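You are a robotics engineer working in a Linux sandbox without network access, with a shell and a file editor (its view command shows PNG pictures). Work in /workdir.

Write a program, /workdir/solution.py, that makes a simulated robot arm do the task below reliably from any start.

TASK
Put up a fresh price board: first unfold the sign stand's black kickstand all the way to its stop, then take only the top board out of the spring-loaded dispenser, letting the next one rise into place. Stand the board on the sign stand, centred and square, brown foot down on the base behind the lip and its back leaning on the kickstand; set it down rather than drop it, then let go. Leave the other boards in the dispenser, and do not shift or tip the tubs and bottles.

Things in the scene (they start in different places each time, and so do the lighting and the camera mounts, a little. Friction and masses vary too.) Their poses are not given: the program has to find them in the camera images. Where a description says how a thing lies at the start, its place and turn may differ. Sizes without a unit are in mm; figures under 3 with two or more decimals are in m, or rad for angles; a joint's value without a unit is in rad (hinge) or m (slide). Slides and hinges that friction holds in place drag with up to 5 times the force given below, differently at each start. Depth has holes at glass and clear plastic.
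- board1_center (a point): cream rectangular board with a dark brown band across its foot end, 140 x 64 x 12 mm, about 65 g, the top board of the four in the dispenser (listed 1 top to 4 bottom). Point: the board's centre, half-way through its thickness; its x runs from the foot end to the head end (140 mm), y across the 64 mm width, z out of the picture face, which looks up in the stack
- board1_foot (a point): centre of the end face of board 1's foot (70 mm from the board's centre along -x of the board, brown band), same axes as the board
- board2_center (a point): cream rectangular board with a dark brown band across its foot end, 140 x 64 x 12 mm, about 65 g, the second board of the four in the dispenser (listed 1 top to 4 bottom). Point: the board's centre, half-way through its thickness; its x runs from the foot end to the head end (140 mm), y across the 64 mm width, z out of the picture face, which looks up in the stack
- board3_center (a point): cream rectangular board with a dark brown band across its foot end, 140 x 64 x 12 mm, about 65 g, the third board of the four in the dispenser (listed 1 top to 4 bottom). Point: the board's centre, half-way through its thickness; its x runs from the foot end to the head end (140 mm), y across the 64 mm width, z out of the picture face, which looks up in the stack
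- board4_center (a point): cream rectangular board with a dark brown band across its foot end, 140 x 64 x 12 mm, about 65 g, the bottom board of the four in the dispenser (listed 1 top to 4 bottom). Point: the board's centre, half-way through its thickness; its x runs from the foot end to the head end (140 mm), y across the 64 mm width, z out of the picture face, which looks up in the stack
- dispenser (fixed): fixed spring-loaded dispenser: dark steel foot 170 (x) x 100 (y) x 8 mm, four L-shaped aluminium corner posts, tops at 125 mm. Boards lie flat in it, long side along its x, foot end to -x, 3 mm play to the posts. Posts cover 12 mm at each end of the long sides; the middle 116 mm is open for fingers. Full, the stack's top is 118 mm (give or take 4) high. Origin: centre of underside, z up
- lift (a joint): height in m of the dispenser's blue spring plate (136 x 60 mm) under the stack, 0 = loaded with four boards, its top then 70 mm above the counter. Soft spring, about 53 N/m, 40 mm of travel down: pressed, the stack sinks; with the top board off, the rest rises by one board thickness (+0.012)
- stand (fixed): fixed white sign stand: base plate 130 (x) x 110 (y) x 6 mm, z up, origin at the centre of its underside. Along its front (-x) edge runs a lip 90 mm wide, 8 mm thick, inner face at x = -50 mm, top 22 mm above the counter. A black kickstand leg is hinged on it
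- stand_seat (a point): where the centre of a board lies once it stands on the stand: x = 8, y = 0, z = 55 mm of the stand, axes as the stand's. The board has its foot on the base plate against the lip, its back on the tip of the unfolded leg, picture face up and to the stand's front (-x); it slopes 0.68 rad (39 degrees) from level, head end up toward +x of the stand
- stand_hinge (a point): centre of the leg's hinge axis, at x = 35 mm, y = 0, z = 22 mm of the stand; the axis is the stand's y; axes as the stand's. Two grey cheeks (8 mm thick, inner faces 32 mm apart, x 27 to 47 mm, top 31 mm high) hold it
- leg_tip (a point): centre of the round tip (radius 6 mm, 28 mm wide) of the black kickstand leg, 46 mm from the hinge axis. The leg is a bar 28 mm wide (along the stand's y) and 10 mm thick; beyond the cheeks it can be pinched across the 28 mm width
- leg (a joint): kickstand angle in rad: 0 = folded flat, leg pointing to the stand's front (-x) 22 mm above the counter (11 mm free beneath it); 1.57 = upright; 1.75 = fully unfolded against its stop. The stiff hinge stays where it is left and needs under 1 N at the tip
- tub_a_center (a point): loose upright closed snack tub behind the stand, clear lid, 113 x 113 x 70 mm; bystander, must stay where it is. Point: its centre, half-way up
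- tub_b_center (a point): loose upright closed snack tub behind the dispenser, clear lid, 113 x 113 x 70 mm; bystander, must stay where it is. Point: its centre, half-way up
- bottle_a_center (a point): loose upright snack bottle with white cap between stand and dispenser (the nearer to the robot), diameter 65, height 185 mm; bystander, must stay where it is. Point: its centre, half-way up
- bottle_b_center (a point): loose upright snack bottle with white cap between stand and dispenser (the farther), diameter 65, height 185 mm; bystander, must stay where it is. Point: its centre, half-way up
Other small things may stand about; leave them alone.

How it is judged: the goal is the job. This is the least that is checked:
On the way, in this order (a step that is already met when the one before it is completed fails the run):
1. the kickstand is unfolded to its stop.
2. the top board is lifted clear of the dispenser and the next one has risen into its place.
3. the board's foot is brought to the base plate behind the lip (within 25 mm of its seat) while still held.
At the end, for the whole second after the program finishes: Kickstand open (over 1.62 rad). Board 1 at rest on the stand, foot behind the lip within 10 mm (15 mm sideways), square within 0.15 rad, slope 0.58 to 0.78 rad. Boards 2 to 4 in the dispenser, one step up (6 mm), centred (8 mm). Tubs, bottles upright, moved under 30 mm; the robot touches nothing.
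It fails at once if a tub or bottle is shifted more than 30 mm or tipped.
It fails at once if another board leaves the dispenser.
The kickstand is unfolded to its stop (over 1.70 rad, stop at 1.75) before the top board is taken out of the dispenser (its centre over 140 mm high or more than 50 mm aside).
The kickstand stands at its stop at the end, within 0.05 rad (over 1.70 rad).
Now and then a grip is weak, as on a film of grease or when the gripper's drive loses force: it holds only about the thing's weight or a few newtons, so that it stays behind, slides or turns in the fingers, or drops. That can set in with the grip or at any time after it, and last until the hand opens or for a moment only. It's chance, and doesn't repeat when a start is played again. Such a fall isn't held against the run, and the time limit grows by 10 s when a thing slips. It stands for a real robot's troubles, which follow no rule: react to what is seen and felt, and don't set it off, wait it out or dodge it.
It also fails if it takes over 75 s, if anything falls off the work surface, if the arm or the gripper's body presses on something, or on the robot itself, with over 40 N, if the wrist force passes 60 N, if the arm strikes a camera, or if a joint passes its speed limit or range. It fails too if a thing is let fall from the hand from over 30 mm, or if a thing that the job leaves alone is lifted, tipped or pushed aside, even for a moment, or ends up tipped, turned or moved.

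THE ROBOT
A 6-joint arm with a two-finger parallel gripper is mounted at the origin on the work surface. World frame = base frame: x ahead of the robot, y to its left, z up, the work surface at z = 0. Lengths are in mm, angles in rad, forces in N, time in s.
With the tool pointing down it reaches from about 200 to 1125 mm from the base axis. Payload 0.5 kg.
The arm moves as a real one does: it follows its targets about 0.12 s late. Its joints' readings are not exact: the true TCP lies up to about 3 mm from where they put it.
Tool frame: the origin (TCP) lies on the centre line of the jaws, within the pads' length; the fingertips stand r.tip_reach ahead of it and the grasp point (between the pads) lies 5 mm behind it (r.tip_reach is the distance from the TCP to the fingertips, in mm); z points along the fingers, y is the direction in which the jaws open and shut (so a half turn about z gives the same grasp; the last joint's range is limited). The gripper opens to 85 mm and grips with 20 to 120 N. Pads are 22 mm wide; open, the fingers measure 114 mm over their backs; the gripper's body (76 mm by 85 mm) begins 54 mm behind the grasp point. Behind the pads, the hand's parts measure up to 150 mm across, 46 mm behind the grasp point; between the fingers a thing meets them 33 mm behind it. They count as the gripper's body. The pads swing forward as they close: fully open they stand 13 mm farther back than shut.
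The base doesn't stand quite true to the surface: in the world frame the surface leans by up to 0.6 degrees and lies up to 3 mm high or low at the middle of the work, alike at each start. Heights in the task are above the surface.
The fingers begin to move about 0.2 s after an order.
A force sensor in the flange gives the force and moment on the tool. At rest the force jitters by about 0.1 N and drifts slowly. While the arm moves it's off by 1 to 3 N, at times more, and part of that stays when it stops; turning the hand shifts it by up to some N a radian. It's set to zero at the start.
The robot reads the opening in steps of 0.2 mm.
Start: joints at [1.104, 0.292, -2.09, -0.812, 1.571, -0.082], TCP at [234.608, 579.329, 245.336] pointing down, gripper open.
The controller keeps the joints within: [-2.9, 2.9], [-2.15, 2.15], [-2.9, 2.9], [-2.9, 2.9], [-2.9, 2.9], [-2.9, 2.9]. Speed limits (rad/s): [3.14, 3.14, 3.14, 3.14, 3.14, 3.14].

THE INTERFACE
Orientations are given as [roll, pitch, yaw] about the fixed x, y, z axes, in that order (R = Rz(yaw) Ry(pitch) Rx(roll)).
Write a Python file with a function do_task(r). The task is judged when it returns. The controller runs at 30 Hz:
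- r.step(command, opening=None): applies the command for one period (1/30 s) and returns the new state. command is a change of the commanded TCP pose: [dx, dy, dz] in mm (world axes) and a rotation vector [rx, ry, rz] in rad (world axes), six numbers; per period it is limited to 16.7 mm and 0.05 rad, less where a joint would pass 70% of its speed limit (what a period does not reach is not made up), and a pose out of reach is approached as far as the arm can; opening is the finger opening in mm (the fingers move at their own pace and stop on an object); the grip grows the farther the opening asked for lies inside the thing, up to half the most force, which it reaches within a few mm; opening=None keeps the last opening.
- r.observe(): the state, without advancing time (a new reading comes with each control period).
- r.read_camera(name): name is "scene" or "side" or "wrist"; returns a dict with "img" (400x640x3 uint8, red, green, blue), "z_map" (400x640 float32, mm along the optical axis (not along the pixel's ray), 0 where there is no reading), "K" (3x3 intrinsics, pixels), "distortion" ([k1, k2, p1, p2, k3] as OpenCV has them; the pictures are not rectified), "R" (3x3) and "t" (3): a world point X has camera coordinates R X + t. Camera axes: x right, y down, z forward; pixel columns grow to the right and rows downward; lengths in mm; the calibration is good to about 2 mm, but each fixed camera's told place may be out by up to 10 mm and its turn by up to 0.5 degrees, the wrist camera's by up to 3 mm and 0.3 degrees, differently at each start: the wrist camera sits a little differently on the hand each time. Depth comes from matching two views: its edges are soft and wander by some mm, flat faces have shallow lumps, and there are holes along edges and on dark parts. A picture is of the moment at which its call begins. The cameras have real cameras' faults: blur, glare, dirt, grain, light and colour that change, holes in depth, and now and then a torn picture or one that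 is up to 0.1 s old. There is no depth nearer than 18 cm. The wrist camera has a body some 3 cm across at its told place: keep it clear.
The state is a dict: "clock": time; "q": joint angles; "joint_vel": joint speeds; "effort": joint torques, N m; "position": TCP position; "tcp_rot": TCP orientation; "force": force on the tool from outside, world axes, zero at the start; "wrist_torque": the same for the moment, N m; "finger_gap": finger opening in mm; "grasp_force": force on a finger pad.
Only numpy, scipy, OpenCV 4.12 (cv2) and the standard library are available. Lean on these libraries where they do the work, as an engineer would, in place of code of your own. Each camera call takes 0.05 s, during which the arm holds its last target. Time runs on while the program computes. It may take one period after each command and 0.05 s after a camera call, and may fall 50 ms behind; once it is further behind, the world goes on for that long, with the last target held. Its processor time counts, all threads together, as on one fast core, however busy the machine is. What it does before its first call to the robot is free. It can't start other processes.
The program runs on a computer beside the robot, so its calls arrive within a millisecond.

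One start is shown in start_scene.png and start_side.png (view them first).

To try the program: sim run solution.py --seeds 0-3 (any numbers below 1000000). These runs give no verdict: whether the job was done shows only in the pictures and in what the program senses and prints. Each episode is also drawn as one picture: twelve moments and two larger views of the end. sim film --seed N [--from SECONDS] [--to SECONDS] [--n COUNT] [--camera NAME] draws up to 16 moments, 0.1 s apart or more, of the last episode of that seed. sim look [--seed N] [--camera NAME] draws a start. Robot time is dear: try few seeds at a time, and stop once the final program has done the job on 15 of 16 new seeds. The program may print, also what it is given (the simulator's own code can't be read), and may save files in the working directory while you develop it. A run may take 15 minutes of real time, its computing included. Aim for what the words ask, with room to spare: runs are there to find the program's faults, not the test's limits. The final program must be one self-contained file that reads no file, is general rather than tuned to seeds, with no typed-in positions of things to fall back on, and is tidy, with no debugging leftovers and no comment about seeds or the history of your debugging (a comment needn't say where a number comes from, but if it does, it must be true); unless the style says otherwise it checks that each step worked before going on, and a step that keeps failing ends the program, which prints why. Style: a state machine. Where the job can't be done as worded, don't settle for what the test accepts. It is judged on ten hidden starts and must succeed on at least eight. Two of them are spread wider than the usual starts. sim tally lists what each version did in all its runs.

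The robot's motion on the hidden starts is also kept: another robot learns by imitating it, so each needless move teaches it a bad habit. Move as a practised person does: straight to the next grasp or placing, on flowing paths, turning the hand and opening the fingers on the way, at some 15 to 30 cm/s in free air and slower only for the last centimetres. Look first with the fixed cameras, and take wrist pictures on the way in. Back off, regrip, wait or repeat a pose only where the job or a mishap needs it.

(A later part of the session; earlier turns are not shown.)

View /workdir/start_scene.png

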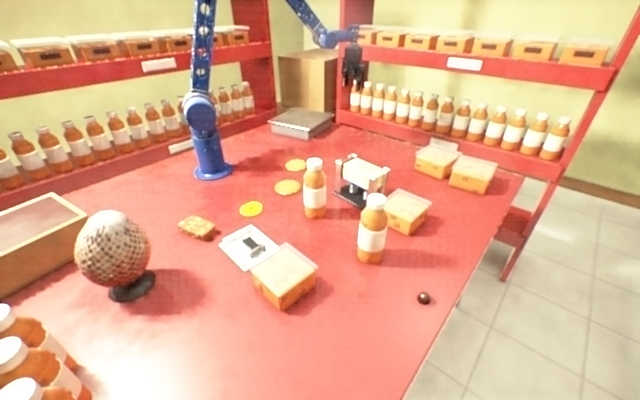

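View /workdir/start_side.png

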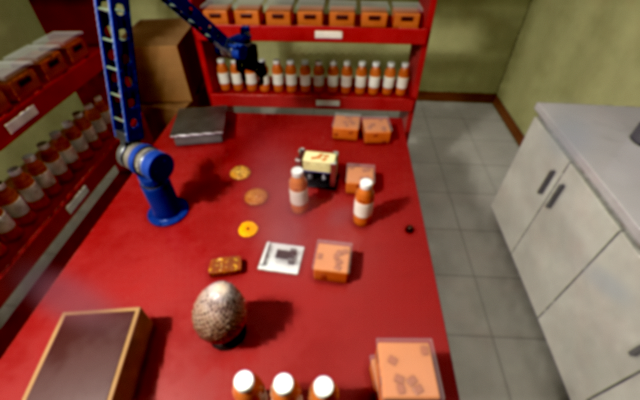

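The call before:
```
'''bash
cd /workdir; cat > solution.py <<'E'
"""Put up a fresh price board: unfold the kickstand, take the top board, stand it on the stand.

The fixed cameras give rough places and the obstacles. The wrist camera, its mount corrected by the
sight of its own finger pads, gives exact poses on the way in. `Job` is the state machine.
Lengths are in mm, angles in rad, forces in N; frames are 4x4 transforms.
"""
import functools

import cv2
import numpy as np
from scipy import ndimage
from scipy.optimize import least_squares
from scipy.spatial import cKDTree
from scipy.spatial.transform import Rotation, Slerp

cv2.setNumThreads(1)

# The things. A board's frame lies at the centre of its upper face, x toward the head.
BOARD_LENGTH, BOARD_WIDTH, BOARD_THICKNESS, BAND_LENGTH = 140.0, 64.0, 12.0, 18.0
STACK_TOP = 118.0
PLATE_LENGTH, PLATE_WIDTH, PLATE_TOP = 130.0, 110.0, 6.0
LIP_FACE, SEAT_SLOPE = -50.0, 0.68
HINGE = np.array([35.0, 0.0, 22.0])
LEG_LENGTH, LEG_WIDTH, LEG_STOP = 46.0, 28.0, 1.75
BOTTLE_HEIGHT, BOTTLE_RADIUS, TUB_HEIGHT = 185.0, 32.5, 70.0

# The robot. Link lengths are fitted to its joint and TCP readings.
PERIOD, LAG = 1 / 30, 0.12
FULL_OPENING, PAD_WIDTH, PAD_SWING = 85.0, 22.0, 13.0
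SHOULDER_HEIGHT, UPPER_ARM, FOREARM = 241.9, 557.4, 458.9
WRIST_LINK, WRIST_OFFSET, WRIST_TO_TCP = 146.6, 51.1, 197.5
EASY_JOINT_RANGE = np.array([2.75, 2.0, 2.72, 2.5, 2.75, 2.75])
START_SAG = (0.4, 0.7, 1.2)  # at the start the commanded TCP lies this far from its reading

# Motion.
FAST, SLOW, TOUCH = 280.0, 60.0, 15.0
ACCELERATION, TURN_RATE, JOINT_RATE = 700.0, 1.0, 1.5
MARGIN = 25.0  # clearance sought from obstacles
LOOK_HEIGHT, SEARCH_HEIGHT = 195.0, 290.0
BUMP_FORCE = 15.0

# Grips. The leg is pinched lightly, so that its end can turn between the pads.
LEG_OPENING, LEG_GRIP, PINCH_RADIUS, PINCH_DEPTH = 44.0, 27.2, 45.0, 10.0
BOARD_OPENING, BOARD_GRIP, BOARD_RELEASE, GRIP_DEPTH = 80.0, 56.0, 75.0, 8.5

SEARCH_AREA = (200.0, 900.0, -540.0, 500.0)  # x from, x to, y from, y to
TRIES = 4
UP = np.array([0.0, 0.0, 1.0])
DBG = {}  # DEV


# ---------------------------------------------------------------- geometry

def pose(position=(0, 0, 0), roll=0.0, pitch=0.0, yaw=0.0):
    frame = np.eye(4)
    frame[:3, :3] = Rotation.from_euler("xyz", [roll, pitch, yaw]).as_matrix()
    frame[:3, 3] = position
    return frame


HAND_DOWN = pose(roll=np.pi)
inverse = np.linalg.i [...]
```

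View /workdir/dev/b.png

```text
[0. 0. 0. 0. 0. 0.]
[ 554.63 -133.19   -0.66] {'score': np.float64(0.7589113919121816), 'found': np.float64(1.0), 'par': array([-3.12, -1.7 , -0.04])} 0.0722072650000003
  false: True 0.08589009702100801
[ 528.37 -287.51    1.16] {'score': np.float64(0.7472143383134793), 'found': np.float64(1.0), 'par': array([-0.29,  2.48, -0.01])} 0.06313679900000047
  false: True 0.1768195527771681
[598.48 152.78   1.01] {'score': np.float64(0.799581337395271), 'found': np.float64(1.0), 'par': array([0.33, 0.88, 0.  ])} 0.06386819899999985
  false: True 0.1108004885990211
[ 509.06 -109.73    2.75] {'score': np.float64(0.7528551660850208), 'found': np.float64(0.9333333333333333), 'par': array([ 0.89, -1.84,  0.03])} 0.0673632409999998
  false: True 0.13947506941222731
[472.02 164.95   0.87] {'score': np.float64(0.7893796488525724), 'found': np.float64(0.9333333333333333), 'par': array([-1.9 , -1.14, -0.01])} 0.061407306999999633
  false: True 0.13353123118799548
[ 634.62 -150.79    4.33] {'score': np.float64(0.7999833068998264), 'found': np.float64(1.0), 'par': array([-1.47,  1.06,  0.  ])} 0.05721479400000007
  false: True 0.10222662604320921
[580.84 153.94   1.51] {'score': np.float64(0.7632872106833078), 'found': np.float64(1.0), 'par': array([ 0.43, -2.19, -0.02])} 0.06243843800000004
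  false: True 0.10552066522865278
[650.07 167.3   -0.79] {'score': np.float64(0.7768755118420955), 'found': np.float64(1.0), 'par': array([-2.18,  0.77, -0.02])} 0.05946139599999967
  false: True 0.06663100528133327
```

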